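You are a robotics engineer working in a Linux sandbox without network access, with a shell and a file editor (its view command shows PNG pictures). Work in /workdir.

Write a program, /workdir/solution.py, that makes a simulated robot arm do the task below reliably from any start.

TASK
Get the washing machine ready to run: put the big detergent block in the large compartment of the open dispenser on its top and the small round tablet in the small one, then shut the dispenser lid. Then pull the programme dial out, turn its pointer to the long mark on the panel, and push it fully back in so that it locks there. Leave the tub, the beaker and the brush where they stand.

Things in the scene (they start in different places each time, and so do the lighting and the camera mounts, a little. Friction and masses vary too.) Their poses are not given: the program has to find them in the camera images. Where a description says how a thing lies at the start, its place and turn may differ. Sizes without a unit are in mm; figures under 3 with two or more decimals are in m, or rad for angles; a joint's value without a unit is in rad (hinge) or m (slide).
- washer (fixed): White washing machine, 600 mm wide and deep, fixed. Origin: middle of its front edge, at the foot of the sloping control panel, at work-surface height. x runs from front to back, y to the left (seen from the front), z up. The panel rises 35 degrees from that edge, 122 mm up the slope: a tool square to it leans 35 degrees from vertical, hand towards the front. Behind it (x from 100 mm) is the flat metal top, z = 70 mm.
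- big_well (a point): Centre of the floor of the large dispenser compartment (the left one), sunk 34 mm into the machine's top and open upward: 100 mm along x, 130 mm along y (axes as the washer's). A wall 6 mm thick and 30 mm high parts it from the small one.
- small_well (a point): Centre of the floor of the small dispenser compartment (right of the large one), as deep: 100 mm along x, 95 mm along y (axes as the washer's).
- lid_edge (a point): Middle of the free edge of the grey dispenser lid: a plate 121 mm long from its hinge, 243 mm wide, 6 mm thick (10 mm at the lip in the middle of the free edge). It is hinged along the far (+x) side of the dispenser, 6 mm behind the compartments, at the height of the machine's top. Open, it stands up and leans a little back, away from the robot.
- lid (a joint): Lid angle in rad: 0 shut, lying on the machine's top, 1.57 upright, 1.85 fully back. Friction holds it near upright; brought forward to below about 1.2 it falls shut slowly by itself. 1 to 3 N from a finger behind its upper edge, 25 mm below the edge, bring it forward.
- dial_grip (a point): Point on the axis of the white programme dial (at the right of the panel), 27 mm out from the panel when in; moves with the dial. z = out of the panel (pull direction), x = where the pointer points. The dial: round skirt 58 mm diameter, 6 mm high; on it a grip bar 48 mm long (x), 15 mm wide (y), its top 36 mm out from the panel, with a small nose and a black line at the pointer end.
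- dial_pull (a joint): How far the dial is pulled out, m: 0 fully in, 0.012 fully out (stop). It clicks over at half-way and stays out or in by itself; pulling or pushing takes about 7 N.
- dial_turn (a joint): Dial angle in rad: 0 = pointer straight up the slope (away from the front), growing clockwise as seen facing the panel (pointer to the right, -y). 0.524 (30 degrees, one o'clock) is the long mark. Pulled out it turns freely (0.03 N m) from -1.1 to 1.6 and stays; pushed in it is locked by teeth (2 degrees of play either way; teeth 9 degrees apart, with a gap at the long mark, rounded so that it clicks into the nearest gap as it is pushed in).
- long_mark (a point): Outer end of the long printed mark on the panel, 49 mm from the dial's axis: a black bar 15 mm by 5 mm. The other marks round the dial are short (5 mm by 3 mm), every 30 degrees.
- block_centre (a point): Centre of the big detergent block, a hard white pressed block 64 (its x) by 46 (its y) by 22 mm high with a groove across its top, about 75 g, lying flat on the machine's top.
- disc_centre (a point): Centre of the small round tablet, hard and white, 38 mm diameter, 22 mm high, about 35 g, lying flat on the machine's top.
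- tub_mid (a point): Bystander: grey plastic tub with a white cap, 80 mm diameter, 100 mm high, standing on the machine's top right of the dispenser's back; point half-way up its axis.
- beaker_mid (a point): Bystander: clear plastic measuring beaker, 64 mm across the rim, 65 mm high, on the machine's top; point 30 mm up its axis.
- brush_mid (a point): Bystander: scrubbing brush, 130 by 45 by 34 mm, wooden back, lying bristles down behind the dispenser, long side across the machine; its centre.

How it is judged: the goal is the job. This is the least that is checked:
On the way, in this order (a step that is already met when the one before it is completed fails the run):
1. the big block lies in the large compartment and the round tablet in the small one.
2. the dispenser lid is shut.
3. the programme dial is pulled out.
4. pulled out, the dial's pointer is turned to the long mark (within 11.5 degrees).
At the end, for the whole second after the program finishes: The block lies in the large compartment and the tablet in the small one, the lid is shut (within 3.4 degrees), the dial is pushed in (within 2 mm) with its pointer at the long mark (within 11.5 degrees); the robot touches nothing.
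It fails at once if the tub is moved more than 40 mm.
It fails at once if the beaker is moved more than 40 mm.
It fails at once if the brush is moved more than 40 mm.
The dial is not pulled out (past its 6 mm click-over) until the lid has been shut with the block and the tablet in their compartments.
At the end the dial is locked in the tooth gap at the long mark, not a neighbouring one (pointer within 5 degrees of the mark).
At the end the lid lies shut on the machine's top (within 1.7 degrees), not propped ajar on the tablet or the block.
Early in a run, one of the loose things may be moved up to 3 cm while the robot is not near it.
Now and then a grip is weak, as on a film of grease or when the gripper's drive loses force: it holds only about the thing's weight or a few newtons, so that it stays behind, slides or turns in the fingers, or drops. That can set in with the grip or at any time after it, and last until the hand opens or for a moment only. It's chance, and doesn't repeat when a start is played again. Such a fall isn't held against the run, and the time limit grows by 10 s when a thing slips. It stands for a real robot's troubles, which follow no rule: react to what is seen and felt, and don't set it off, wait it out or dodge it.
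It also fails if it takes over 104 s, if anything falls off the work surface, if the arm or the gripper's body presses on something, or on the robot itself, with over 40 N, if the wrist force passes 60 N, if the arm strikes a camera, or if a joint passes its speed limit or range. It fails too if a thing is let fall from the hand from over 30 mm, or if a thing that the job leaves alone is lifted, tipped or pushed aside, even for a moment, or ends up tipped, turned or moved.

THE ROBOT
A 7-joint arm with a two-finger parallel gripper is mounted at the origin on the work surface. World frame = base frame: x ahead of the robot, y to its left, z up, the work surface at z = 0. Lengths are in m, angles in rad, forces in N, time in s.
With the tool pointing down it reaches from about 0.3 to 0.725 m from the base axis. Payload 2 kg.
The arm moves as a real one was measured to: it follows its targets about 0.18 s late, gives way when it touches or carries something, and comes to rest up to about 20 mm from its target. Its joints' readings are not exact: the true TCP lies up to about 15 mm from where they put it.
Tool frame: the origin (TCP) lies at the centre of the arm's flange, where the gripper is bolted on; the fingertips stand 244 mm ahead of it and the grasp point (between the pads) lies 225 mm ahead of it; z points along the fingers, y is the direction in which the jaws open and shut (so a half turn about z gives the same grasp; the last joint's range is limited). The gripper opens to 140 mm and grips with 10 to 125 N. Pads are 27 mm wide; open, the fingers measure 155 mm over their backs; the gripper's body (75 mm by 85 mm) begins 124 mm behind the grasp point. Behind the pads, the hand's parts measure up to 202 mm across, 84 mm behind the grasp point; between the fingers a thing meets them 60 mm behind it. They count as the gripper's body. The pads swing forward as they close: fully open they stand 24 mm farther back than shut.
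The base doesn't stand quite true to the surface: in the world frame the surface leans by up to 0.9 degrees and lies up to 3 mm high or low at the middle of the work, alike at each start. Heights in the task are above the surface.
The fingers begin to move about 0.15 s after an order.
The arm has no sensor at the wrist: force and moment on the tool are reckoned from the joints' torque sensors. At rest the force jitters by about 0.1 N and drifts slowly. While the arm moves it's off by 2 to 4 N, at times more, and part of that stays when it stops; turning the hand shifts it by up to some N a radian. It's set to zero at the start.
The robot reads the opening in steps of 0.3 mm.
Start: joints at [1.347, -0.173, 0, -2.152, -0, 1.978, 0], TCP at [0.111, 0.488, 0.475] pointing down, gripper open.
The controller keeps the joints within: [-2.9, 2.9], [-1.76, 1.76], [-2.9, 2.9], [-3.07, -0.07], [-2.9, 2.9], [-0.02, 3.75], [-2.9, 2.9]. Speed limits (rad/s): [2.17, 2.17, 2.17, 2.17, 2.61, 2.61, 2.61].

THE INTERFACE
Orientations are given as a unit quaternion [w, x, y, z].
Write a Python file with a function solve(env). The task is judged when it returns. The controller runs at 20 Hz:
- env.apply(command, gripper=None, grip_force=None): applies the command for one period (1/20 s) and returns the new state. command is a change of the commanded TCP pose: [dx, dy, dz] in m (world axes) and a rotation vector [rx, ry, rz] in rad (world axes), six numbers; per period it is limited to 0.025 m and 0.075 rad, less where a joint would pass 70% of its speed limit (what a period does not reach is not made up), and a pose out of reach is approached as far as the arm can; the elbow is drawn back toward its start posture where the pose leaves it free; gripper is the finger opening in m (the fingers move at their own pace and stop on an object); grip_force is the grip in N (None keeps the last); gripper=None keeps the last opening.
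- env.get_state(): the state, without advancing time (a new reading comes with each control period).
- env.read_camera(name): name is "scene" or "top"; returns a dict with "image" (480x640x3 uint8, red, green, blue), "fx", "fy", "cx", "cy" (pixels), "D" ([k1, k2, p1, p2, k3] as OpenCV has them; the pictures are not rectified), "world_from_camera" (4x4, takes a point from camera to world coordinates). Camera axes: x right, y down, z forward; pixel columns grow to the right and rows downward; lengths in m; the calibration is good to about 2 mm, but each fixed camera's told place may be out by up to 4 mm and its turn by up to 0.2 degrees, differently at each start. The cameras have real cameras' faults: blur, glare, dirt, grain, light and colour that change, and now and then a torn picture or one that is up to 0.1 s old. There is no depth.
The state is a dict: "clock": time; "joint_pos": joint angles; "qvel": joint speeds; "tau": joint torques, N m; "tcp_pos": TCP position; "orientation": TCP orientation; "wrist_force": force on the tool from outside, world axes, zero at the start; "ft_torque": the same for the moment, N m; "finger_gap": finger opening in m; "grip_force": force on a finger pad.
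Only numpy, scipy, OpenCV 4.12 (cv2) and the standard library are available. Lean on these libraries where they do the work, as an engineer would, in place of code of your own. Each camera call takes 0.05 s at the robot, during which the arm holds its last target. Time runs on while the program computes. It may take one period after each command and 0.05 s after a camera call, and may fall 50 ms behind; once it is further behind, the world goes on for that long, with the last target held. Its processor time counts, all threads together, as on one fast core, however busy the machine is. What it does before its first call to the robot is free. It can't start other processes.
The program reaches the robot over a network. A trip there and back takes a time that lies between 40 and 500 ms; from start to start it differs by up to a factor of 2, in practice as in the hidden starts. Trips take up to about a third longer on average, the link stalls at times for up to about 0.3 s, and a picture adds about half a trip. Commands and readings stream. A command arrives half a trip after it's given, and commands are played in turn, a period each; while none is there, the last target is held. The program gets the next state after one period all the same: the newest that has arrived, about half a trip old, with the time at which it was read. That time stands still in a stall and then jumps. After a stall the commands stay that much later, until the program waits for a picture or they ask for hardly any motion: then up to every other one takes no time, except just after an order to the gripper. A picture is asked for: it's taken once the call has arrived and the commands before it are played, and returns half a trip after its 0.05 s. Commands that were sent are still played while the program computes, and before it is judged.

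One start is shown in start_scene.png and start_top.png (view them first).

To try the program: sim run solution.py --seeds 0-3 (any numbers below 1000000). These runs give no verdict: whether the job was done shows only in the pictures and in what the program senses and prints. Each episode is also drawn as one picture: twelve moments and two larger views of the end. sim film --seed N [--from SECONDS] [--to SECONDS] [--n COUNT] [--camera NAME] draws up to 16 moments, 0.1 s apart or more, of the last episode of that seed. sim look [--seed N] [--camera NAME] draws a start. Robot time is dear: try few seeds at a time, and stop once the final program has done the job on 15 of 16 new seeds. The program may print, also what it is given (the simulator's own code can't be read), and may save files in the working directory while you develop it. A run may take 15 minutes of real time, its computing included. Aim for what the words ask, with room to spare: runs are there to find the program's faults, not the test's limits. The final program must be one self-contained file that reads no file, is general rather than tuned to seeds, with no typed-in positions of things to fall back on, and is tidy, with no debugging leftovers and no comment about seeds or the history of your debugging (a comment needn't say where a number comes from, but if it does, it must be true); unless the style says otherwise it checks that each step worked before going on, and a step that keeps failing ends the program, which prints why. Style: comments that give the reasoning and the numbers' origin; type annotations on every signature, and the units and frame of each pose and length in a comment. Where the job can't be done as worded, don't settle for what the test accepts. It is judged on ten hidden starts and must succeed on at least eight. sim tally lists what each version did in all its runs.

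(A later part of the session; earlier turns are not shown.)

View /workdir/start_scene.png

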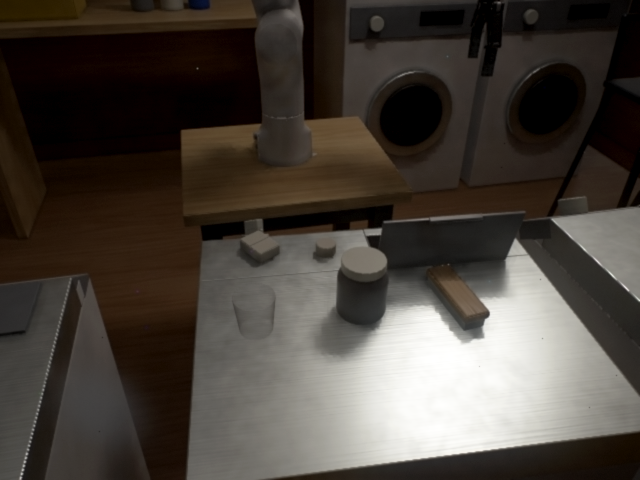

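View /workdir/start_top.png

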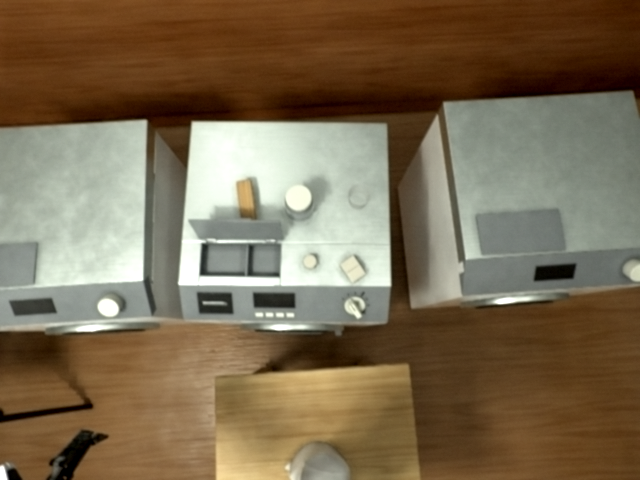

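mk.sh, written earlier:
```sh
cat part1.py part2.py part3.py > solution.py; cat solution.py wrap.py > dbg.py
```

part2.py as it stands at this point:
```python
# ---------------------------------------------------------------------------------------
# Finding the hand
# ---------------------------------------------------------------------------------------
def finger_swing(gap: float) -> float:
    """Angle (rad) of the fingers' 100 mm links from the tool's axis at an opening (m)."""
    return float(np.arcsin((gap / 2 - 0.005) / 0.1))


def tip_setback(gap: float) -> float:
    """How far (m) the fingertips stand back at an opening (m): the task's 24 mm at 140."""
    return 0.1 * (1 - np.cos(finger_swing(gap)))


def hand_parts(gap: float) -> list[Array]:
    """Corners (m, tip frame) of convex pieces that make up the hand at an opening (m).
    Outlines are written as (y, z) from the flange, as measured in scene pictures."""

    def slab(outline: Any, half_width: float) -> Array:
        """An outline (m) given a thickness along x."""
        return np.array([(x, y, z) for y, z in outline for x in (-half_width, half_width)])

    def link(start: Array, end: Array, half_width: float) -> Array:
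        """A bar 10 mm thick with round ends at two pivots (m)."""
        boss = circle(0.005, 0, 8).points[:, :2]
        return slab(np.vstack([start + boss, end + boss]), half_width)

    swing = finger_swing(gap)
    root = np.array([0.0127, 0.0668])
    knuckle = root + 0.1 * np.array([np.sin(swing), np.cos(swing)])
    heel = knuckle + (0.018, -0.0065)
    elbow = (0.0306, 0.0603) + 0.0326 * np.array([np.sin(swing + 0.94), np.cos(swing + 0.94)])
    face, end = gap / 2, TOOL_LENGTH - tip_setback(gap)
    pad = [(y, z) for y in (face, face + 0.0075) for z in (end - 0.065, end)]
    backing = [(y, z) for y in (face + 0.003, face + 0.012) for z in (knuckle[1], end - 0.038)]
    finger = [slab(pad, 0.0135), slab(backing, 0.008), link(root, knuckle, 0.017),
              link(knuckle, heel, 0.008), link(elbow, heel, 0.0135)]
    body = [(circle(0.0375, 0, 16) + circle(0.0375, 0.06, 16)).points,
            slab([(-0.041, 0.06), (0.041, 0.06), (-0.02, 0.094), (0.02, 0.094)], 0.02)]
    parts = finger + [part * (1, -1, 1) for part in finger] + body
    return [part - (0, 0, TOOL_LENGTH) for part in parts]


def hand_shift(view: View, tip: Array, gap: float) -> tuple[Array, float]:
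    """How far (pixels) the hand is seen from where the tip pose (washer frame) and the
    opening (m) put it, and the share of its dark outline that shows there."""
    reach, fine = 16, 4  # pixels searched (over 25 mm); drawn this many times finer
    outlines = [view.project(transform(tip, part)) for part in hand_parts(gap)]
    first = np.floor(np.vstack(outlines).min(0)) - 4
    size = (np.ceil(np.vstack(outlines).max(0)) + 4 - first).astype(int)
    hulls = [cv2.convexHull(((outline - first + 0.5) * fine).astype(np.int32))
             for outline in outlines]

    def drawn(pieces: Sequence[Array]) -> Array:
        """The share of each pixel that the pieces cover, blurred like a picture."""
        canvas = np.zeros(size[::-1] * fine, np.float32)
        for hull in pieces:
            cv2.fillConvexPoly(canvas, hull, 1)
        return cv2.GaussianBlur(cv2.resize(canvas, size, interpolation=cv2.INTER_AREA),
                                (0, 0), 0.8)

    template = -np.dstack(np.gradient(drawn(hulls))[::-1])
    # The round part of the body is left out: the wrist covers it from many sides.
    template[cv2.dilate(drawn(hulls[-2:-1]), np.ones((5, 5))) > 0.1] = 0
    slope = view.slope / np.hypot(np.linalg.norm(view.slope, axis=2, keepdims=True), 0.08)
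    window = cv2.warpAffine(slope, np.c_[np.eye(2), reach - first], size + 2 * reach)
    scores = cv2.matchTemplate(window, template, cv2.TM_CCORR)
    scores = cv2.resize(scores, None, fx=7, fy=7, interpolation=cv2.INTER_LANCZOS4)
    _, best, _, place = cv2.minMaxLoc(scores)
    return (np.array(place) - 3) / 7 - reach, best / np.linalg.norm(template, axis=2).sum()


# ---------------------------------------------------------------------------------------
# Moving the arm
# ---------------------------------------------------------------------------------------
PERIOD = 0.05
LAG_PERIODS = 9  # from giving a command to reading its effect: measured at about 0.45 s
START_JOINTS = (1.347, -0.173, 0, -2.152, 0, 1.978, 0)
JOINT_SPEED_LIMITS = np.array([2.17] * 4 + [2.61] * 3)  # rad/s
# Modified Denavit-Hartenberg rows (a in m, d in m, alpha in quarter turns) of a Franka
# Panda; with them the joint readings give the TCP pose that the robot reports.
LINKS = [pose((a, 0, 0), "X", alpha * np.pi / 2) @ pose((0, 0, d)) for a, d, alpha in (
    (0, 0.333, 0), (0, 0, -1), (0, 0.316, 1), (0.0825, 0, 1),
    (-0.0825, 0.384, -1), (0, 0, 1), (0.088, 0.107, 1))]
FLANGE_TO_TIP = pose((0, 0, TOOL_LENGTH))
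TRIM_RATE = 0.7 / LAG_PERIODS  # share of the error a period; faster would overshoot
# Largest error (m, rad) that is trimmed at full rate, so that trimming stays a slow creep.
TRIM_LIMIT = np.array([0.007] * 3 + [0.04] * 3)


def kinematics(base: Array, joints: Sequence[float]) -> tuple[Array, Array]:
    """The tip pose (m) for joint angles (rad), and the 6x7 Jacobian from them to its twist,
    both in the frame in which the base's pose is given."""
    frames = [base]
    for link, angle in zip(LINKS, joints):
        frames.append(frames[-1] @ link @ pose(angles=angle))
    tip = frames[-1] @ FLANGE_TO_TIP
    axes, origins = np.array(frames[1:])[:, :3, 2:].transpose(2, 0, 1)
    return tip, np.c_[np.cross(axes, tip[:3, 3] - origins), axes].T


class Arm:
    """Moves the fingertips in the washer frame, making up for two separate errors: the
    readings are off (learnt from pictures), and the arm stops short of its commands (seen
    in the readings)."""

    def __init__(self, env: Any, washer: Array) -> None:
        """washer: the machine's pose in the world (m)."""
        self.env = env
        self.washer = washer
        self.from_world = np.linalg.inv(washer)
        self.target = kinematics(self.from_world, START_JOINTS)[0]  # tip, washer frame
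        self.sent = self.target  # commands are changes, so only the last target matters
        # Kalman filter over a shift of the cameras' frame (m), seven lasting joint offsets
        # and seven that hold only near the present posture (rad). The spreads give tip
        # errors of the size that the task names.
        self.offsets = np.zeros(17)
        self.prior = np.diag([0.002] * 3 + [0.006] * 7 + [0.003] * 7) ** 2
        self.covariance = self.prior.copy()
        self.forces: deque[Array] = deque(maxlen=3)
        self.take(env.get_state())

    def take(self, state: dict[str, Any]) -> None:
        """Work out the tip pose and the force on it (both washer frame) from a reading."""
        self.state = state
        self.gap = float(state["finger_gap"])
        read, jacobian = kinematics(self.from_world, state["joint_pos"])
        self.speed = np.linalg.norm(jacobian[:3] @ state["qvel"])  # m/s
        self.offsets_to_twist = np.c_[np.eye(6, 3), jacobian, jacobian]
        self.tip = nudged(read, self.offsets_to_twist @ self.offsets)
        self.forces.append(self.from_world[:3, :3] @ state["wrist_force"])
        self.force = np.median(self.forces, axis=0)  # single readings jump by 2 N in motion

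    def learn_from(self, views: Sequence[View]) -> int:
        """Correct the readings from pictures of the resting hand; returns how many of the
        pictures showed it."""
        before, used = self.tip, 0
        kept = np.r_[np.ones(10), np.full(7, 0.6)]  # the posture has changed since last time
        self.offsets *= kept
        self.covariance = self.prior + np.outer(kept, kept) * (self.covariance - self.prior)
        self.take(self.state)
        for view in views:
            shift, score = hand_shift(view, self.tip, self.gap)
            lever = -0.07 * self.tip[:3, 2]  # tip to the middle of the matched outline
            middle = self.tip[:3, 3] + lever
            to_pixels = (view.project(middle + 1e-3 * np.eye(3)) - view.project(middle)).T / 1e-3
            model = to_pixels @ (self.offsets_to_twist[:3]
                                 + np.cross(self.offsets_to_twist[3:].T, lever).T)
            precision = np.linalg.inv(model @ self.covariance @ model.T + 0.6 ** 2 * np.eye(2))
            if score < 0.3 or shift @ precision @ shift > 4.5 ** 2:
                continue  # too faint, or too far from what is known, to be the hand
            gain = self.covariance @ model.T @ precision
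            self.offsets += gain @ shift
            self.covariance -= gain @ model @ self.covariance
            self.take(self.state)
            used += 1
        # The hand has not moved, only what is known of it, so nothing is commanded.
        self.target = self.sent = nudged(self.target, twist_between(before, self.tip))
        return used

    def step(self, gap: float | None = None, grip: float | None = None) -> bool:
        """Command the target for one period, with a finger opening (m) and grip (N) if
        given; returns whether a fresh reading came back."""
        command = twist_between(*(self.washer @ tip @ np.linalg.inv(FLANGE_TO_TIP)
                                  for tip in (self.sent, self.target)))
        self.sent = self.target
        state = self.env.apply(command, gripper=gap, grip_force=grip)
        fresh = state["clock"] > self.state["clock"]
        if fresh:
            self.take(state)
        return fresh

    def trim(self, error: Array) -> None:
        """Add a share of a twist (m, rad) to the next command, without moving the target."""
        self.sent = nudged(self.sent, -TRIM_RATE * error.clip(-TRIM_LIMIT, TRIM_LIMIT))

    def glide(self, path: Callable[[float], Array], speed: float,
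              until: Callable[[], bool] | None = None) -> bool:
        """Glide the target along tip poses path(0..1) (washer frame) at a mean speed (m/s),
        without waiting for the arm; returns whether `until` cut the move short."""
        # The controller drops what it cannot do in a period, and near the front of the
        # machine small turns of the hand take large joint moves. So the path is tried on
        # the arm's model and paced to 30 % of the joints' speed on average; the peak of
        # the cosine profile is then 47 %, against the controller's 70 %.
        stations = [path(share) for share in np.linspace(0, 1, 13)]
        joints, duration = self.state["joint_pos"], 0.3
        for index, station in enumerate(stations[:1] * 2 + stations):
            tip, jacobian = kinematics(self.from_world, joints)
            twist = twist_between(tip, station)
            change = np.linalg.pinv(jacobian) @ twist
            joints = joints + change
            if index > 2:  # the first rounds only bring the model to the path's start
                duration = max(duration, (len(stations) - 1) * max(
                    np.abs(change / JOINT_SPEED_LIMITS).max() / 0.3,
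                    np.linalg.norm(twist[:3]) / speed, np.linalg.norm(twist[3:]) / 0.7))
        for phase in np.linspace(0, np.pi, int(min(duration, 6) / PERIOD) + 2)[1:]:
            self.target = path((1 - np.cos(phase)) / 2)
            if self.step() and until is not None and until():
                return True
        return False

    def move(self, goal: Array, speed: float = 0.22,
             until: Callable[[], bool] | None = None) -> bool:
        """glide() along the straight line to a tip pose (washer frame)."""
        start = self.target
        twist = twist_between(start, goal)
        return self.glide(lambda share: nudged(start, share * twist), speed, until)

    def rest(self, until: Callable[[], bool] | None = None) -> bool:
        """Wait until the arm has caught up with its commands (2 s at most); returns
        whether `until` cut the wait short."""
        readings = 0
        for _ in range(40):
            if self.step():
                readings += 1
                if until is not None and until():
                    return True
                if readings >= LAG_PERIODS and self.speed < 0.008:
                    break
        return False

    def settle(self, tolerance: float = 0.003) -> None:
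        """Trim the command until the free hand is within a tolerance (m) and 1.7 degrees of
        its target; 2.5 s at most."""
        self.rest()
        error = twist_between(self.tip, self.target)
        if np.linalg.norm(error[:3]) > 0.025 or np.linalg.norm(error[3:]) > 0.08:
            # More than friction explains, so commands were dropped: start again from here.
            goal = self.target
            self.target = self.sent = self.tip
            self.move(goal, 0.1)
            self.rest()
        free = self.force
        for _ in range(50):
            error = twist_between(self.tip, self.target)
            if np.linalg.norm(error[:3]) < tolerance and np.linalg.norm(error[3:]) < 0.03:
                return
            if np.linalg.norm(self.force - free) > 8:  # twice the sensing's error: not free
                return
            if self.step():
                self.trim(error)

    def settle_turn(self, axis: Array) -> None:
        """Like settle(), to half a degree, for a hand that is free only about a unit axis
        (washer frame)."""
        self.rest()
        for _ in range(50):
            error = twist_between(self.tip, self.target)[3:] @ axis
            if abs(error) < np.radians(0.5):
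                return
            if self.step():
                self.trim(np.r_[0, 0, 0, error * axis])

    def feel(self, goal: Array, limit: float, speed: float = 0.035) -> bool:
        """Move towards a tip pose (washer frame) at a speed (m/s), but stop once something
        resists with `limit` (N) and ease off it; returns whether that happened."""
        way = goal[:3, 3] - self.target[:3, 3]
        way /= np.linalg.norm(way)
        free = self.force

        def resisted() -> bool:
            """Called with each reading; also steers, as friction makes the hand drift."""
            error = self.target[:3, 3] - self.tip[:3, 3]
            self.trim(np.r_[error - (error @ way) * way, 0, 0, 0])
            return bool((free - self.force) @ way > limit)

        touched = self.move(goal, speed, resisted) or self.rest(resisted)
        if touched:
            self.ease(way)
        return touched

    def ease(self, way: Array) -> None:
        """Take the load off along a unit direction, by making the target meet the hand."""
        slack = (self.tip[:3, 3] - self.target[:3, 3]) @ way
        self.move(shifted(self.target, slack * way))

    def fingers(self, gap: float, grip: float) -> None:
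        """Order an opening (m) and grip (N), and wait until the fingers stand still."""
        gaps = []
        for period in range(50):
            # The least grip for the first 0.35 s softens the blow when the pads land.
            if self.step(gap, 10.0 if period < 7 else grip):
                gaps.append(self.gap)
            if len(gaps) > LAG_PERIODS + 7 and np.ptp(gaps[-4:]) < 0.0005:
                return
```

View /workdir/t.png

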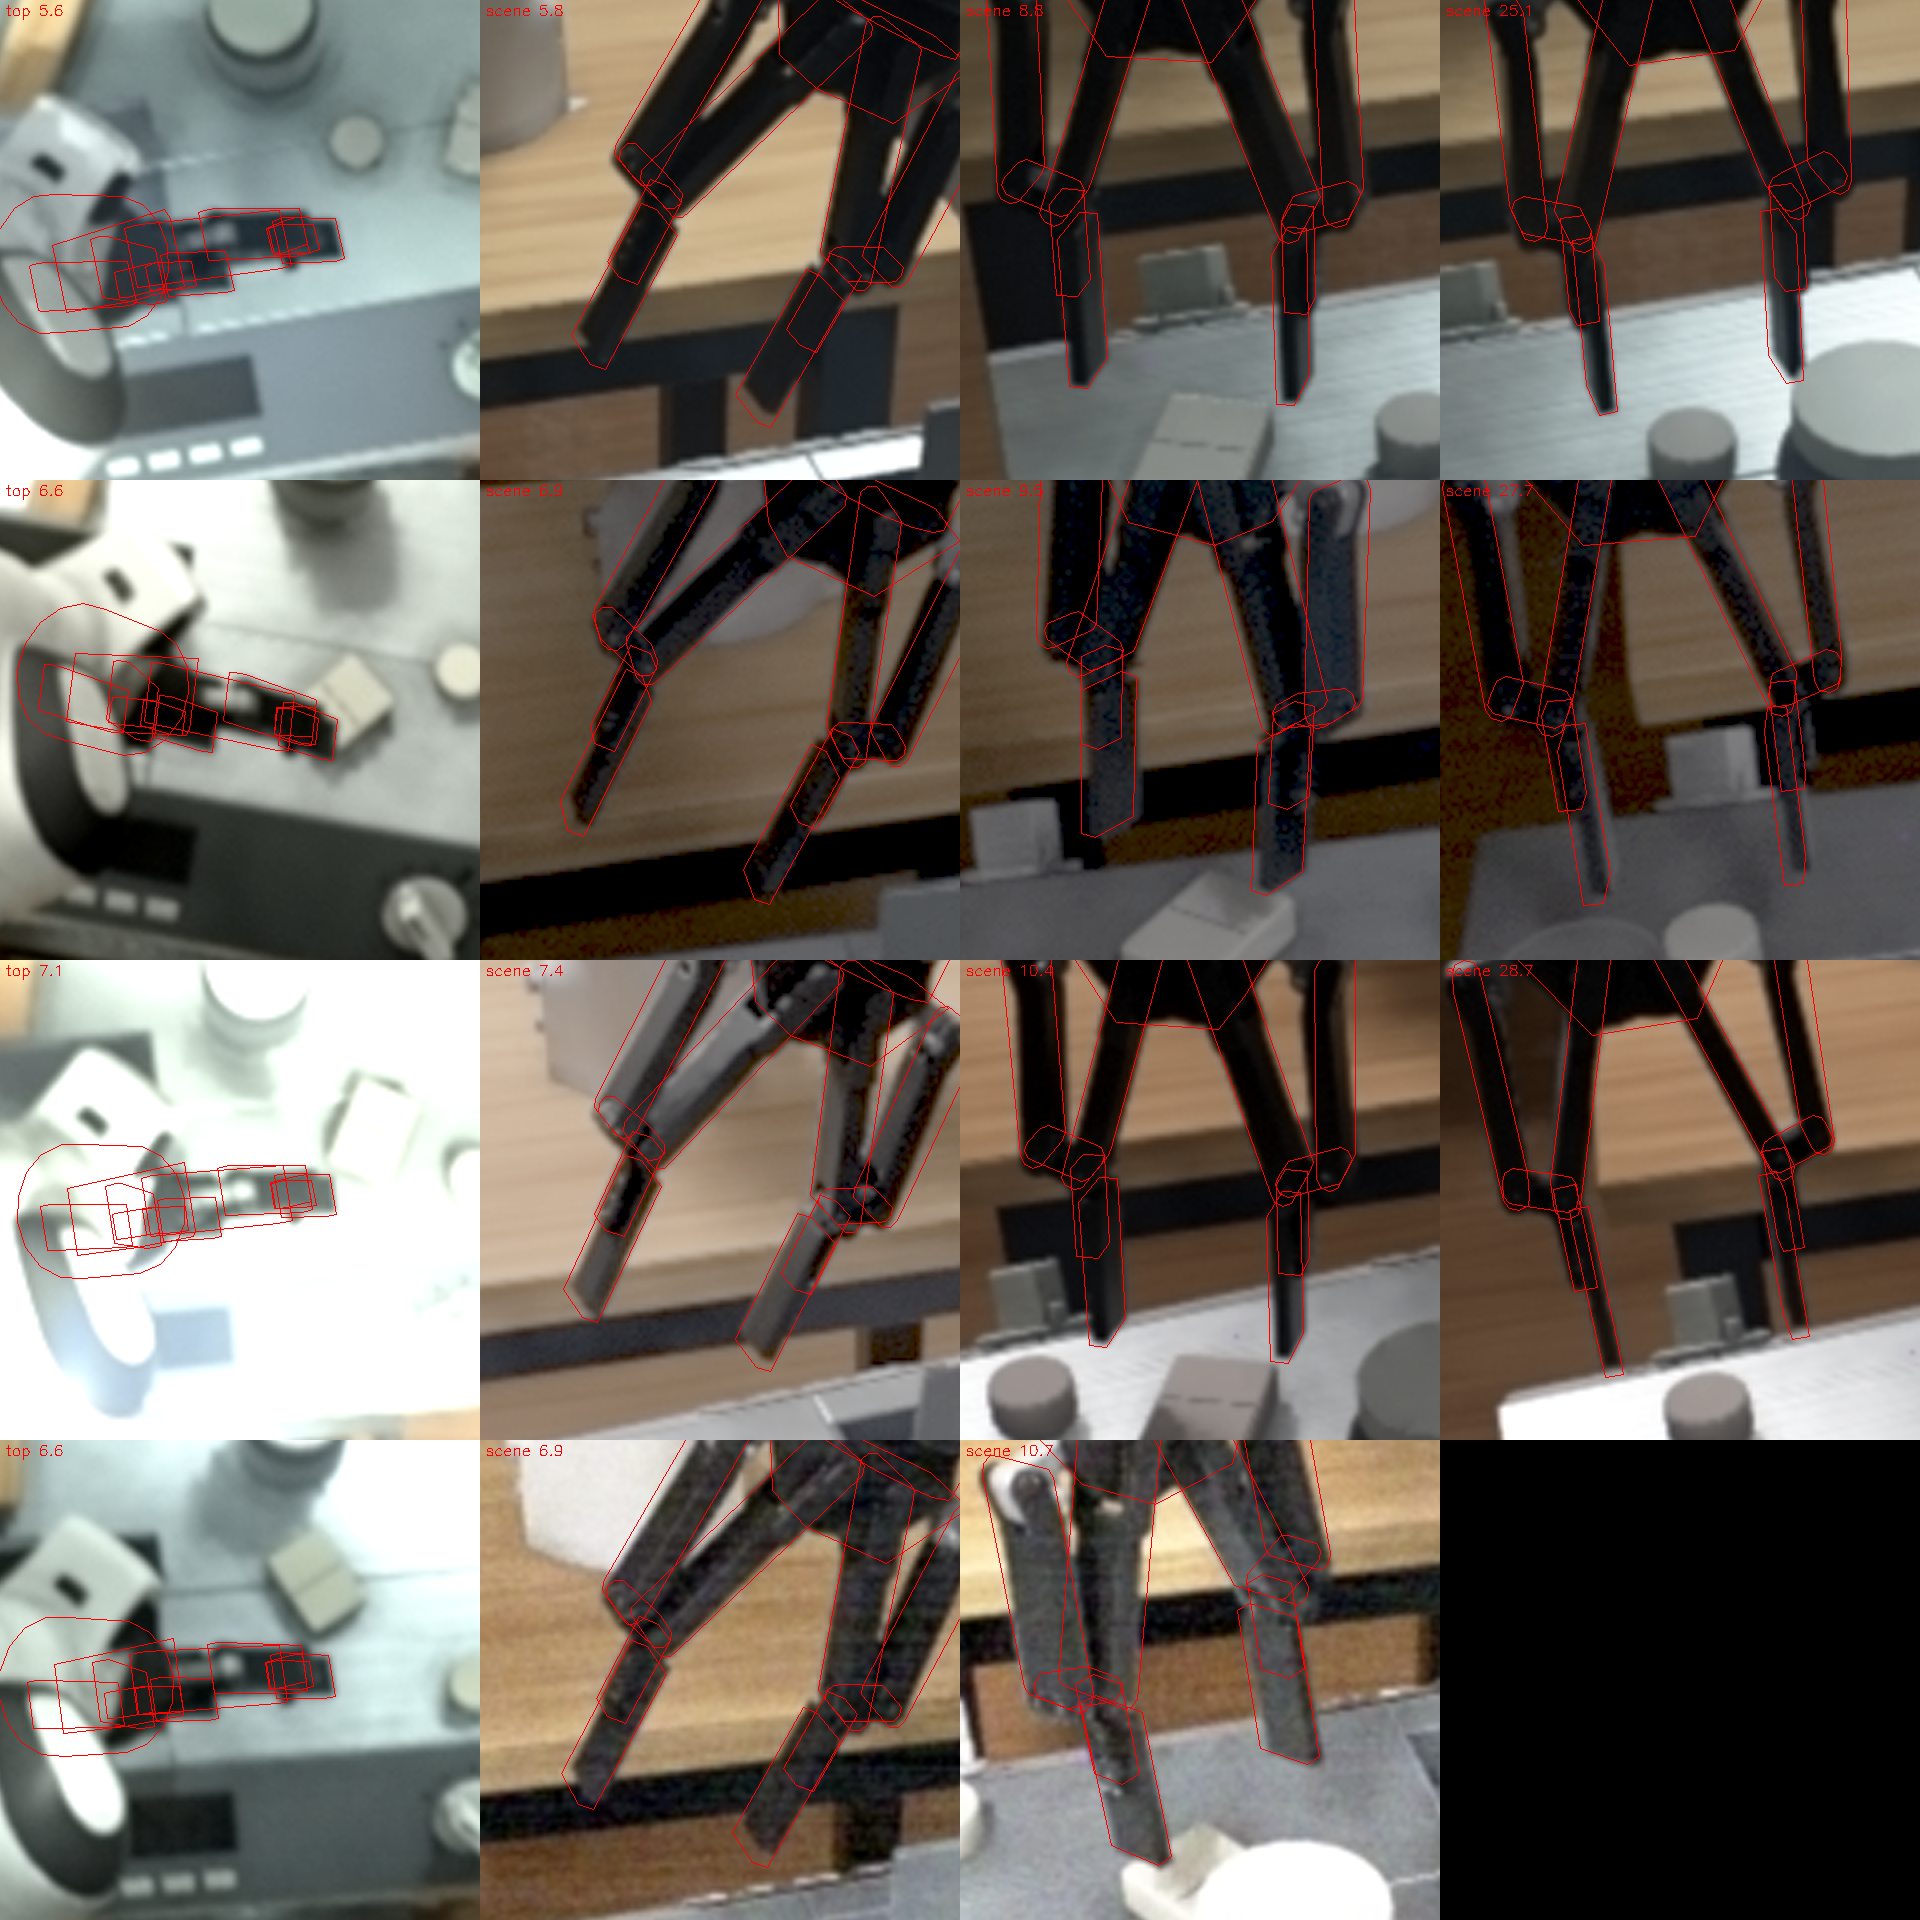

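```bash
cd /workdir; sed -i 's/0.0127, 0.0668/0.0127, 0.0688/; s/(0.0306, 0.0603)/(0.0306, 0.0623)/; s/(-0.02, 0.094), (0.02, 0.094)/(-0.02, 0.095), (0.02, 0.095)/' part2.py; sh mk.sh; sim run dbg.py --seeds 1,4,11,14 | grep -v 'follow.*False'
```

```text
seed 1: ran (68.75 s, 1.1 s of it while the program computed)
  peaks (forces smoothed over 0.04 s; joint_speed as a share of its limit): {'wrist_N': 26.66, 'joint_speed': 0.41}
  printed:
      1.3 find_dial -> <[ 3.  -0.5 -2.5] 35.9d s0.61> 
      1.6 __init__ ->  ([430.4  67.   -1.7] <[310. -77.  70.] 0.0d s0.60> <[341.   -3.4  70. ] 0.0d s0.32> block<[ 216. -221.   70.] -24.3d s0.55> round tablet<[ 222.5 -129.5   70. ] 0.0d s0.57>)
      5.8 learn_from -> 2 ([5.6 2.9] 0.608) ([0.  3.9] 0.764) off [ -6.9  11.6 -10.6  -0.9  17.9  15.6]
      5.9 plan_grasp block<[ 216. -221.   70.] -24.3d s0.55> -> ([ 217.6 -221.7   75.5] 0.078 0.046) 
      8.7 learn_from -> 1 ([-2.9 -0.4] 0.629) off [ -3.4  10.8 -10.    7.6  10.3   8.1]
     11.1 feel [ 217.6 -221.7   75.5] 5.000 -> False tip [ 218.2 -222.2   77.4] err [ 0.6 -0.5  1.9 12.3 -0.7 -3.8] F[-3.3  2.8 -1.1] gap 78.1 g0
     12.4 fingers 0 40.000 ->  tip [ 218.6 -221.9   77.6] err [ 1.1 -0.2  2.1 11.7 -2.5  3.2] F[-4.4  2.   1.3] gap 43.5 g41
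     18.8 feel [172.  176.   33.6] 4.000 0.045 -> True tip [173.9 176.   44.4] err [ 1.9 -0.  -0.  -6.8 12.2 -5.2] F[-5.2 -0.3  3.3] gap 43.5 g41
     19.7 fingers 0.058 40.000 ->  tip [174.5 175.   44.6] err [  2.5  -1.    0.2 -11.4  10.   -4.6] F[-3.1 -0.3 -0.6] gap 57.5 g0
     22.2 refind block<[162.5 178.4  36. ] 0.1d s0.73> -> True 
     22.3 plan_grasp round tablet<[ 222.5 -129.5   70. ] 0.0d s0.57> -> ([ 224.1 -129.5   76.2] 0.070 0.038) 
     25.9 learn_from -> 1 ([1.7 0.3] 0.645) off [ -4.2  13.  -10.1   7.   11.7  11.5]
     29.1 feel [ 224.1 -129.5   76.2] 5.000 -> False tip [ 217.4 -128.5   77. ] err [-6.7  1.   0.8 11.7 17.1 -3.3] F[-2.2  2.2 -0.5] gap 70.0 g0
     31.2 fingers 0 40.000 ->  tip [ 225.5 -129.4   76.2] err [ 1.4  0.1  0.1  0.4 -2.9  8.8] F[-3.4  1.  -0.6] gap 35.2 g40
     36.0 feel [172.   57.5  32.2] 4.000 0.045 -> True tip [173.8  57.7  42.8] err [ 1.8  0.2  0.  -2.3 -2.4  1.6] F[-5.7  1.2  4.9] gap 35.2 g40
     36.8 fingers 0.049 40.000 ->  tip [173.9  57.1  42.8] err [ 1.9 -0.4 -0.  -4.7 -2.7  1.7] F[-3.5  0.1 -0.7] gap 49.1 g0
     39.3 refind round tablet<[164.8  56.8  36. ] 0.0d s0.97> -> True 
     43.4 feel [303.3 105.5 161. ] 6.000 0.070 -> False tip [302.8 105.  158.1] err [ -0.5  -0.5  -2.9 -10.3   1.7 -20.5] F[-4.2  1.2 -1. ] gap 0.0 g0
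     48.4 lid_is_shut -> True 
     48.6 learn_from -> 1 ([-2.  -0.6] 0.718) off [-3.   6.2 -6.1  4.1  8.6  5.7]
     51.5 feel [  39.1 -202.5   47.7] 6.000 -> False tip [  36.7 -202.6   50.4] err [-2.5 -0.1  2.6  4.8 -2.4 11.5] F[-2.9  1.7 -0.7] gap 66.1 g0
     53.7 fingers 0 40.000 ->  tip [  39.2 -200.9   47.9] err [ 0.   1.5  0.1 -0.9  1.3  9.1] F[-8.5  2.2  6.8] gap 14.0 g38
     53.7 grip_dial -> (-0.626 ) [-1.5 -0.9 16.8]
     56.7 slide_dial 7.000 -> True [-1.3 -1.1 29.2]tip [  32.1 -201.1   58.2] err [  0.2   1.4   0.1  21.2   2.  -14.5] F[  4.   -0.5 -10.6] gap 12.8 g44
     60.5 settle_turn ->  tip [  31.2 -198.1   57.7] err [ -0.5   0.3  -0.2 -15.5   8.3  -0.8] F[-5.2  3.   0.3] gap 12.8 g45
     62.9 slide_dial 13.000 -> True [-2.1  2.2 17.1]tip [  38.5 -197.8   47.8] err [ -0.2   0.5  -0.3  14.3  16.9 -40.3] F[-16.8   3.1  12.7] gap 12.8 g47
     63.8 fingers 0.066 40.000 ->  tip [  37.4 -197.7   46.1] err [ -1.3   0.7  -1.9  16.4  19.8 -40.5] F[-3.5  1.3 -1.4] gap 66.1 g0
     67.3 find_dial -> <[ 1.  -0.5 -2.5] -31.4d s0.62> 
     67.3 find_dial (0.224 0.824) -> <[ 1.5 -0.5 -2.5] -31.6d s0.62> 
    Done: dispenser loaded, lid shut, dial locked at the long mark.
    key 3942831 q4min -2.83 q6max 3.01
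seed 4: ran (103.24 s, 1.13 s of it while the program computed)
  peaks (forces smoothed over 0.04 s; joint_speed as a share of its limit): {'wrist_N': 23.12, 'joint_speed': 0.43}
  printed:
      1.4 find_dial -> <[ 1.5 -1.  -3. ] 29.9d s0.61> 
      1.6 __init__ ->  ([391.5  64.7   0.6] <[374.  -72.5  70. ] 0.0d s0.86> <[ 335. -225.   70.] 0.0d s0.29> block<[184.5 -76.   70. ] 44.4d s0.62> round tablet<[ 189.5 -173.5   70. ] 0.0d s0.58>)
      5.9 learn_from -> 2 ([3. 2.] 0.539) ([-1.7  1.9] 0.784) off [-3.2  8.2 -6.2  0.   9.9 11.8]
      5.9 plan_grasp block<[184.5 -76.   70. ] 44.4d s0.62> -> ([185.7 -74.8  75.5] 0.078 0.046) 
      9.3 learn_from -> 1 ([-0.6 -1.7] 0.471) off [-1.5  7.8 -2.9  3.2  2.   7.1]
     12.3 feel [185.7 -74.8  75.5] 5.000 -> False tip [186.6 -74.7  76.8] err [ 0.9  0.1  1.3  2.7 17.2  2.8] F[ 1.9  2.2 -0.6] gap 78.1 g0
     13.6 fingers 0 40.000 ->  tip [187.8 -74.4  77.4] err [ 2.1  0.4  1.9  6.8 13.8  1.5] F[0.7 2.  0.3] gap 43.8 g41
     19.8 feel [172.  176.   33.4] 4.000 0.045 -> True tip [174.7 175.9  45.4] err [ 2.7 -0.1 -0.1 -4.7  9.5  2. ] F[-0.4  3.3  4.7] gap 43.8 g42
     20.7 fingers 0.058 40.000 ->  tip [175.1 176.   45.7] err [ 3.1 -0.   0.2 -7.9  7.7  3.5] F[ 1.8  3.6 -0.1] gap 57.8 g0
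     23.2 refind block<[172. 177.  36.] -0.9d s0.86> -> True 
     23.3 plan_grasp round tablet<[ 189.5 -173.5   70. ] 0.0d s0.58> -> ([ 191.1 -173.5   76.2] 0.070 0.038) 
     26.6 learn_from -> 1 ([ 1.  -0.1] 0.660) off [-0.4  9.3 -3.1  3.7  2.1  9.5]
     29.8 feel [ 191.1 -173.5   76.2] 5.000 -> False tip [ 188.1 -172.6   76.1] err [-3.   0.9 -0.   5.3 19.7  2.3] F[ 0.6  2.5 -1.7] gap 70.0 g0
     31.1 fingers 0 40.000 ->  tip [ 189.5 -172.    76.6] err [-1.5  1.5  0.4  8.8 15.6  2. ] F[ 0.4  3.2 -0.8] gap 35.2 g39
     36.1 feel [172.   57.5  32.6] 4.000 0.045 -> True tip [171.5  56.8  43.8] err [-0.5 -0.7  0.   1.  -6.5  5.3] F[0.5 4.  4.4] gap 35.2 g40
     37.0 fingers 0.049 40.000 ->  tip [171.7  57.4  43.9] err [-0.3 -0.1  0.2 -0.9 -7.3  7.3] F[ 1.7  3.3 -0.6] gap 49.1 g0
     39.5 refind round tablet<[176.7  57.2  36. ] 0.0d s0.94> -> True 
     43.3 feel [303.3 105.5 161. ] 6.000 0.070 -> False tip [302.7 105.1 160.6] err [ -0.6  -0.4  -0.4   2.8   2.3 -21.7] F[ 0.5  3.5 -2.1] gap 0.0 g0
     48.4 lid_is_shut -> True 
     48.6 learn_from -> 1 ([-1.1 -0.4] 0.691) off [ 0.   4.7 -1.6  1.1  0.9  6.4]
     51.1 feel [  38.3 -202.4   47.2] 6.000 -> False tip [  32.3 -202.    48.3] err [-6.1  0.4  1.2  5.8 -7.7  9.3] F[ 2.1  1.8 -1.4] gap 66.1 g0
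     53.2 fingers 0 40.000 ->  tip [  39.4 -202.2   46.7] err [ 1.   0.2 -0.5 -4.4  0.2  6.9] F[-5.   3.5  4.6] gap 13.4 g39
     53.2 grip_dial -> (-0.522 ) [-1.9 -2.2 15.7]
     55.9 slide_dial 7.000 -> True [-2.1 -2.6 28.2]tip [  32.1 -202.6   56.9] err [ 0.4 -0.2  0.3  7.5  9.   1.7] F[  8.2   1.8 -10.8] gap 13.1 g42
     59.0 settle_turn ->  tip [  30.8 -199.9   56.1] err [-0.9 -1.3 -0.5 -3.9  1.5  6.2] F[1.7 6.2 3.7] gap 13.1 g43
     61.2 slide_dial 13.000 -> True [-3.3  0.3 16.1]tip [  38.1 -199.7   46.3] err [ -0.6  -1.1  -0.5  24.7  10.2 -33. ] F[-11.5   5.   13.4] gap 13.1 g45
     62.0 fingers 0.066 40.000 ->  tip [  37.7 -198.5   45.2] err [ -0.9   0.1  -1.6  25.4  12.3 -30. ] F[ 2.7  2.9 -0.3] gap 66.1 g0
     65.7 find_dial -> <[ 1.5 -1.  -2.5] -23.1d s0.58> 
     65.7 find_dial (0.224 0.824) -> <[ 1.5 -1.  -2.5] -22.9d s0.59> 
     68.0 learn_from -> 1 ([-0.1 -0.1] 0.767) off [ 0.   4.6 -1.8  1.   1.1  5.5]
     70.6 feel [  38.2 -199.    47.1] 6.000 -> False tip [  37.8 -197.9   50.5] err [-0.4  1.2  3.4  0.7 -5.   0.1] F[ 2.   3.  -0.1] gap 66.1 g0
     72.8 fingers 0 40.000 ->  tip [  38.1 -200.9   47.3] err [ -0.1  -1.8   0.2   5.4  -1.5 -15.7] F[-2.3  5.4  4.9] gap 14.0 g39
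     72.8 grip_dial -> (0.399 ) [-2.7 -0.9 16.9]
     75.6 slide_dial 7.000 -> True [-2.7 -1.2 29.3]tip [  30.9 -201.2   57.4] err [-0.1 -2.2  0.1  4.   1.8  8.2] F[ 8.4  4.1 -9. ] gap 13.1 g41
     77.4 settle_turn ->  tip [  31.1 -200.6   57.1] err [ -0.1  -2.   -0.4  -4.9 -11.    6.1] F[-1.8  4.2  2.8] gap 13.1 g42
     79.5 slide_dial 13.000 -> True [-2.7 -0.6 16.7]tip [  38.2 -200.6   47.1] err [ -0.1  -2.   -0.2  21.7  -4.6 -25. ] F[-11.2   5.4  13.4] gap 13.1 g44
     80.4 fingers 0.066 40.000 ->  tip [  38.4 -199.5   46.7] err [  0.1  -0.9  -0.6  22.5  -4.3 -22.6] F[1.3 4.2 0. ] gap 66.1 g0
     84.0 find_dial -> <[ 1.5 -1.  -2.5] -23.1d s0.59> 
     84.0 find_dial (0.224 0.824) -> <[ 1.5 -1.  -2.5] -22.9d s0.59> 
     86.2 learn_from -> 1 ([-0.1  0. ] 0.767) off [-0.1  4.5 -2.   1.   1.4  5.3]
     88.6 feel [  38.2 -199.    47.1] 6.000 -> False tip [  36.2 -198.7   49.2] err [-2.   0.3  2.1  2.6 -2.2 -5. ] F[2.3 3.8 0.6] gap 66.1 g0
     90.7 fingers 0 40.000 ->  tip [  38.1 -201.1   47.3] err [ -0.1  -2.1   0.2   5.2  -1.9 -16. ] F[-2.5  4.9  1.1] gap 13.7 g38
     90.7 grip_dial -> (0.399 ) [-2.7 -1.1 16.9]
     93.6 slide_dial 7.000 -> True [-2.7 -1.4 29.3]tip [  30.9 -201.4   57.5] err [-0.  -2.4  0.1  2.2  1.8 10.3] F[  7.7   4.7 -10.2] gap 13.1 g42
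     95.3 settle_turn ->  tip [  31.  -200.8   57.1] err [ -0.1  -2.2  -0.4  -4.8 -11.5   4.8] F[0.1 3.5 2.6] gap 13.1 g43
     97.5 slide_dial 13.000 -> True [-2.7 -0.8 16.7]tip [  38.2 -200.8   47.2] err [ -0.1  -2.2  -0.2  21.3  -5.6 -25.2] F[-12.3   4.2  15.4] gap 13.1 g45
     98.3 fingers 0.066 40.000 ->  tip [  38.5 -199.5   46.8] err [  0.2  -0.9  -0.5  21.8  -5.1 -21.8] F[2.4 3.  0.8] gap 66.1 g0
    101.8 find_dial -> <[ 1.5 -1.  -2.5] -23.1d s0.58> 
    101.8 find_dial (0.224 0.824) -> <[ 1.  -1.  -2.5] -22.9d s0.58> 
    Stopped: the dial is seen pushed in and -7 degrees off the long mark.
    key 4108736 q4min -2.88 q6max 3.00
seed 11: ran (73.25 s, 1.09 s of it while the program computed)
  peaks (forces smoothed over 0.04 s; joint_speed as a share of its limit): {'wrist_N': 23.3, 'joint_speed': 0.41}
  printed:
      2.0 find_dial -> <[ 3.  -0.5  4. ] 21.6d s0.37> 
      2.3 __init__ ->  ([407.2 -31.2   0.5] <[299.  -70.5  70. ] 0.0d s0.53> <[ 274.  -156.7   70. ] 0.0d s0.21> block<[ 192.  -144.5   70. ] -27.6d s0.58> round tablet<[ 151.5 -213.5   70. ] 0.0d s0.56>)
      7.4 learn_from -> 2 ([2.4 0.3] 0.526) ([-2.1  2.7] 0.601) off [-5.   6.8 -4.6  1.  10.8  7.3]
      7.5 plan_grasp block<[ 192.  -144.5   70. ] -27.6d s0.58> -> ([ 193.5 -145.3   75.5] 0.070 0.046) 
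     10.4 learn_from -> 1 ([-1.1  0.1] 0.657) off [-3.8  7.1 -4.8  5.4  8.   5.1]
     12.9 feel [ 193.5 -145.3   75.5] 5.000 -> False tip [ 196.6 -146.4   77.3] err [  3.1  -1.1   1.8   8.1  -0.4 -12.5] F[-0.9  1.2  0.4] gap 70.0 g0
     14.3 fingers 0 40.000 ->  tip [ 196.2 -144.9   76.1] err [  2.6   0.4   0.6  12.4  -4.  -12.3] F[-0.9  2.4  2.5] gap 44.1 g41
     21.3 feel [172.  176.   32.1] 4.000 0.045 -> True tip [182.4 177.6  42.4] err [ 10.4   1.6   0.   -6.1 -12.5  -8.1] F[-3.5  1.7  8.1] gap 44.1 g42
     22.1 fingers 0.058 40.000 ->  tip [179.1 176.6  40. ] err [  7.1   0.6  -2.4  -8.9 -10.2  -7.5] F[-0.6  0.5  0.3] gap 58.0 g0
     25.3 refind block<[176.8 178.4  36. ] -0.9d s0.86> -> True 
     25.4 plan_grasp round tablet<[ 151.5 -213.5   70. ] 0.0d s0.56> -> ([ 153.1 -213.5   76.2] 0.070 0.038) 
     29.1 learn_from -> 1 ([0.  1.4] 0.733) off [-3.5  7.2 -6.6  7.2  9.6  5.4]
     31.4 feel [ 153.1 -213.5   76.2] 5.000 -> False tip [ 152.3 -214.8   78.2] err [-0.8 -1.3  2.  21.  16.2 -0.6] F[-2.   1.3  0.9] gap 70.0 g0
     32.7 fingers 0 40.000 ->  tip [ 154.4 -213.6   78.8] err [ 1.4 -0.1  2.7 23.2 11.2  5.5] F[-0.8  0.5  1. ] gap 35.2 g39
     38.4 feel [172.   57.5  34.8] 4.000 0.045 -> False tip [167.1  57.   45.6] err [ -4.9  -0.5  10.7 -14.  -17.1 -14.3] F[-2.7  1.2  3.3] gap 35.2 g39
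     39.3 fingers 0.049 40.000 ->  tip [167.7  57.2  41.3] err [ -4.3  -0.3   6.5 -15.4 -13.3 -13.3] F[-1.3  0.8  0.6] gap 49.1 g0
     42.1 refind round tablet<[165.3  56.2  36. ] 0.0d s0.94> -> True 
     46.0 feel [303.3 105.5 161. ] 6.000 0.070 -> False tip [301.9 104.7 164.4] err [ -1.4  -0.8   3.4  -9.3  -9.7 -18.2] F[-1.5  0.5 -0.3] gap 0.0 g0
     52.2 lid_is_shut -> True 
     52.5 learn_from -> 1 ([-2.1 -0.4] 0.650) off [-2.9  3.1 -3.4  4.3  4.8  1.4]
     55.7 feel [  38.8 -201.6   47.5] 6.000 -> False tip [  38.7 -203.7   49.5] err [-0.  -2.1  2.  -0.9  7.3  7.1] F[-1.3  0.3  0.6] gap 66.1 g0
     57.9 fingers 0 40.000 ->  tip [  40.7 -200.9   47.7] err [2.  0.8 0.2 3.1 2.3 3.4] F[-2.2  5.   3.6] gap 13.1 g40
     57.9 grip_dial -> (-0.377 ) [-0.3 -0.9 15.7]
     60.9 slide_dial 7.000 -> True [-0.3 -0.8 28.1]tip [  33.6 -200.8   57.8] err [ 1.4  0.8  1.   7.   1.9 -1.9] F[ 3.7  2.4 -8.6] gap 13.1 g43
     63.8 settle_turn ->  tip [  32.1 -200.1   57. ] err [-0.3 -1.7 -0.  -9.2 -1.9  0.4] F[-1.2  3.2  1.4] gap 13.1 g44
     66.6 slide_dial 13.000 -> True [-1.9  0.1 16. ]tip [  39.2 -199.9   47. ] err [ -0.1  -1.5  -0.2  21.3   2.1 -30.5] F[-10.1   1.9  14.4] gap 13.1 g45
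     67.5 fingers 0.066 40.000 ->  tip [  38.  -200.6   45.5] err [ -1.4  -2.2  -1.6  23.8   3.9 -33.4] F[-1.3  0.7  0.5] gap 66.1 g0
     71.8 find_dial -> <[-1.   3.   3.5] 48.3d s0.36> 
     71.8 find_dial (0.224 0.824) -> <[ 3.  -1.5  5.5] -30.2d s0.32> 
    Done: dispenser loaded, lid shut, dial locked at the long mark.
    key 4061089 q4min -2.73 q6max 2.91
seed 14: ran (88.67 s, 1.27 s of it while the program computed)
  peaks (forces smoothed over 0.04 s; joint_speed as a share of its limit): {'wrist_N': 22.55, 'joint_speed': 0.52}
  printed:
      1.9 find_dial -> <[ 0.  2. -3.] 59.8d s0.59> 
      2.2 __init__ ->  ([427.4 -15.5   3.2] <[331.5 -97.   70. ] 0.0d s0.43> <[262.  -47.7  70. ] 0.0d s0.25> block<[ 225.  -101.5   70. ] 32.7d s0.47> round tablet<[ 143.  -207.5   70. ] 0.0d s0.45>)
      6.9 learn_from -> 2 ([4.3 2.1] 0.478) ([-2.3  2.4] 0.730) off [-4.1  9.9 -7.7  1.1 13.3 12.4]
      7.0 plan_grasp block<[ 225.  -101.5   70. ] 32.7d s0.47> -> ([ 226.4 -100.6   75.5] 0.078 0.046) 
     10.8 learn_from -> 1 ([ 0.  -1.3] 0.417) off [-2.  12.2 -5.4  7.6  7.  11.2]
     13.3 feel [ 226.4 -100.6   75.5] 5.000 -> False tip [ 226.3 -100.9   76.1] err [-0.2 -0.4  0.6 17.6 19.4 -3.3] F[-0.2  1.6 -0.7] gap 78.1 g0
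     14.6 fingers 0 40.000 ->  tip [228.  -99.9  76.9] err [ 1.6  0.7  1.4 22.  14.8 -3.2] F[ 1.4  0.7 -1.5] gap 43.8 g39
     21.2 feel [172.  176.   32.9] 4.000 0.045 -> True tip [182.5 177.8  48.4] err [ 10.5   1.8  -0.   -5.1 -15.6 -13.6] F[-2.   0.6  7.2] gap 43.8 g40
     22.1 fingers 0.058 40.000 ->  tip [183.1 177.4  48.8] err [ 11.1   1.4   0.4  -6.7 -18.5 -13.4] F[ 0.5  1.4 -0.4] gap 57.8 g0
     25.1 refind block<[176.8 178.9  36. ] -4.2d s0.91> -> True 
     25.2 plan_grasp round tablet<[ 143.  -207.5   70. ] 0.0d s0.45> -> ([ 144.6 -207.5   76.2] 0.070 0.038) 
     29.1 learn_from -> 1 ([0.  1.9] 0.589) off [-1.5 11.  -8.4  8.5 10.5 10.7]
     29.1 follow round tablet<[ 151.1 -206.6   70. ] 0.0d s0.67> -> True 
     29.3 plan_grasp round tablet<[ 151.1 -206.6   70. ] 0.0d s0.67> -> ([ 152.6 -206.6   76.2] 0.070 0.038) 
     30.4 learn_from -> 1 ([-0.6  0.9] 0.569) off [-2.  10.  -9.1  8.7 11.2  9.4]
     32.8 feel [ 152.6 -206.6   76.2] 5.000 -> False tip [ 154.2 -208.1   79.3] err [ 1.5 -1.4  3.1 23.9 19.5  2.6] F[ 0.6  0.6 -1.2] gap 70.0 g0
     36.0 fingers 0 40.000 ->  tip [ 153.  -207.    78.2] err [  0.4  -0.4   2.   -8.9 -12.    2. ] F[-1.1  1.4 -0.9] gap 31.2 g38
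     42.5 feel [172.   57.5  34.2] 4.000 0.045 -> True tip [178.4  60.1  49.1] err [  6.4   2.6  -0.1   7.9 -17.9 -14.3] F[-0.8  2.   6.7] gap 31.2 g39
     43.4 fingers 0.045 40.000 ->  tip [178.2  57.1  48.7] err [  6.2  -0.4  -0.5   6.1 -18.6 -18.2] F[ 0.4  0.4 -0.1] gap 45.2 g0
     46.1 refind round tablet<[165.3  62.3  36. ] 0.0d s0.95> -> True 
     50.0 feel [303.3 105.5 161. ] 6.000 0.070 -> False tip [302.7 104.3 157.2] err [ -0.7  -1.2  -3.8  24.3   0.7 -16.1] F[ 0.8  1.1 -1.3] gap 0.0 g0
     56.7 lid_is_shut -> True 
     57.0 learn_from -> 1 ([-2.4 -0.9] 0.744) off [-1.7  4.3 -5.5  6.7  6.8  1.4]
     60.2 feel [  38.9 -202.3   47.6] 6.000 -> False tip [  42.7 -199.4   51.4] err [  3.8   2.8   3.9  12.5 -14.3   2.8] F[ 0.1  0.  -0.8] gap 66.1 g0
     62.1 fingers 0 40.000 ->  tip [  38.  -201.7   47. ] err [ -0.9   0.6  -0.6  11.4  -6.4 -18.9] F[-5.9  3.2  5.2] gap 19.3 g34
     63.0 fingers 0.066 40.000 ->  tip [  39.6 -200.9   47.3] err [  0.8   1.4  -0.3   9.7  -6.6 -13.4] F[ 1.  -0.7 -0.8] gap 66.1 g0
     63.6 find_dial (-1.344 -1.344) -> <[ 3.  -2.5 -3. ] 77.0d s0.27> 
     63.6 find_dial (-0.744 -0.744) -> <[ 3. -1. -3.] 42.6d s0.11> 
     69.8 feel [  38.1 -201.6   47. ] 6.000 -> False tip [  34.  -202.4   61.5] err [-4.1 -0.8 14.4 -6.6  4.8 19.5] F[-0.2  0.7 -0.6] gap 66.1 g0
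     72.6 fingers 0 40.000 ->  tip [  39.3 -200.4   45.2] err [ 1.1  1.1 -1.8  0.5  1.5 -4.9] F[-3.7  2.1  3.8] gap 12.8 g40
     72.6 grip_dial -> (-0.744 ) [-2.9 -0.4 14.5]
     75.5 slide_dial 7.000 -> True [-2.7 -0.8 26.9]tip [  32.3 -200.8   55.5] err [  0.    0.8   0.   21.8  -2.  -16.9] F[ 4.7  0.1 -9.2] gap 12.8 g42
     80.3 settle_turn ->  tip [  31.3 -203.4   55.1] err [ -0.6  -6.3   0.  -21.9  10.1  -5.6] F[-1.6 -0.7  3.6] gap 12.8 g43
     82.0 slide_dial 13.000 -> True [-3.6 -3.3 15.1]tip [  38.3 -203.3   45.3] err [ -0.4  -6.2  -0.1  -3.2  15.7 -20.1] F[-4.6 -0.   5.6] gap 12.8 g44
     83.0 fingers 0.066 40.000 ->  tip [  37.4 -199.4   40.3] err [ -1.3  -2.3  -5.    2.6  23.2 -15.3] F[ 0.7  2.  -0.8] gap 66.1 g0
     87.2 find_dial -> <[ 0. -1. -3.] -30.0d s0.61> 
     87.2 find_dial (0.224 0.824) -> <[ 0.  -1.5 -3. ] -29.8d s0.61> 
    Done: dispenser loaded, lid shut, dial locked at the long mark.
    key 4228581 q4min -2.85 q6max 3.18
seed 1 drawn, picture: /workdir/pics/film_27_1.png
seed 4 drawn, picture: /workdir/pics/film_27_4.png
seed 11 drawn, picture: /workdir/pics/film_27_11.png
seed 14 drawn, picture: /workdir/pics/film_27_14.png
4 run
```

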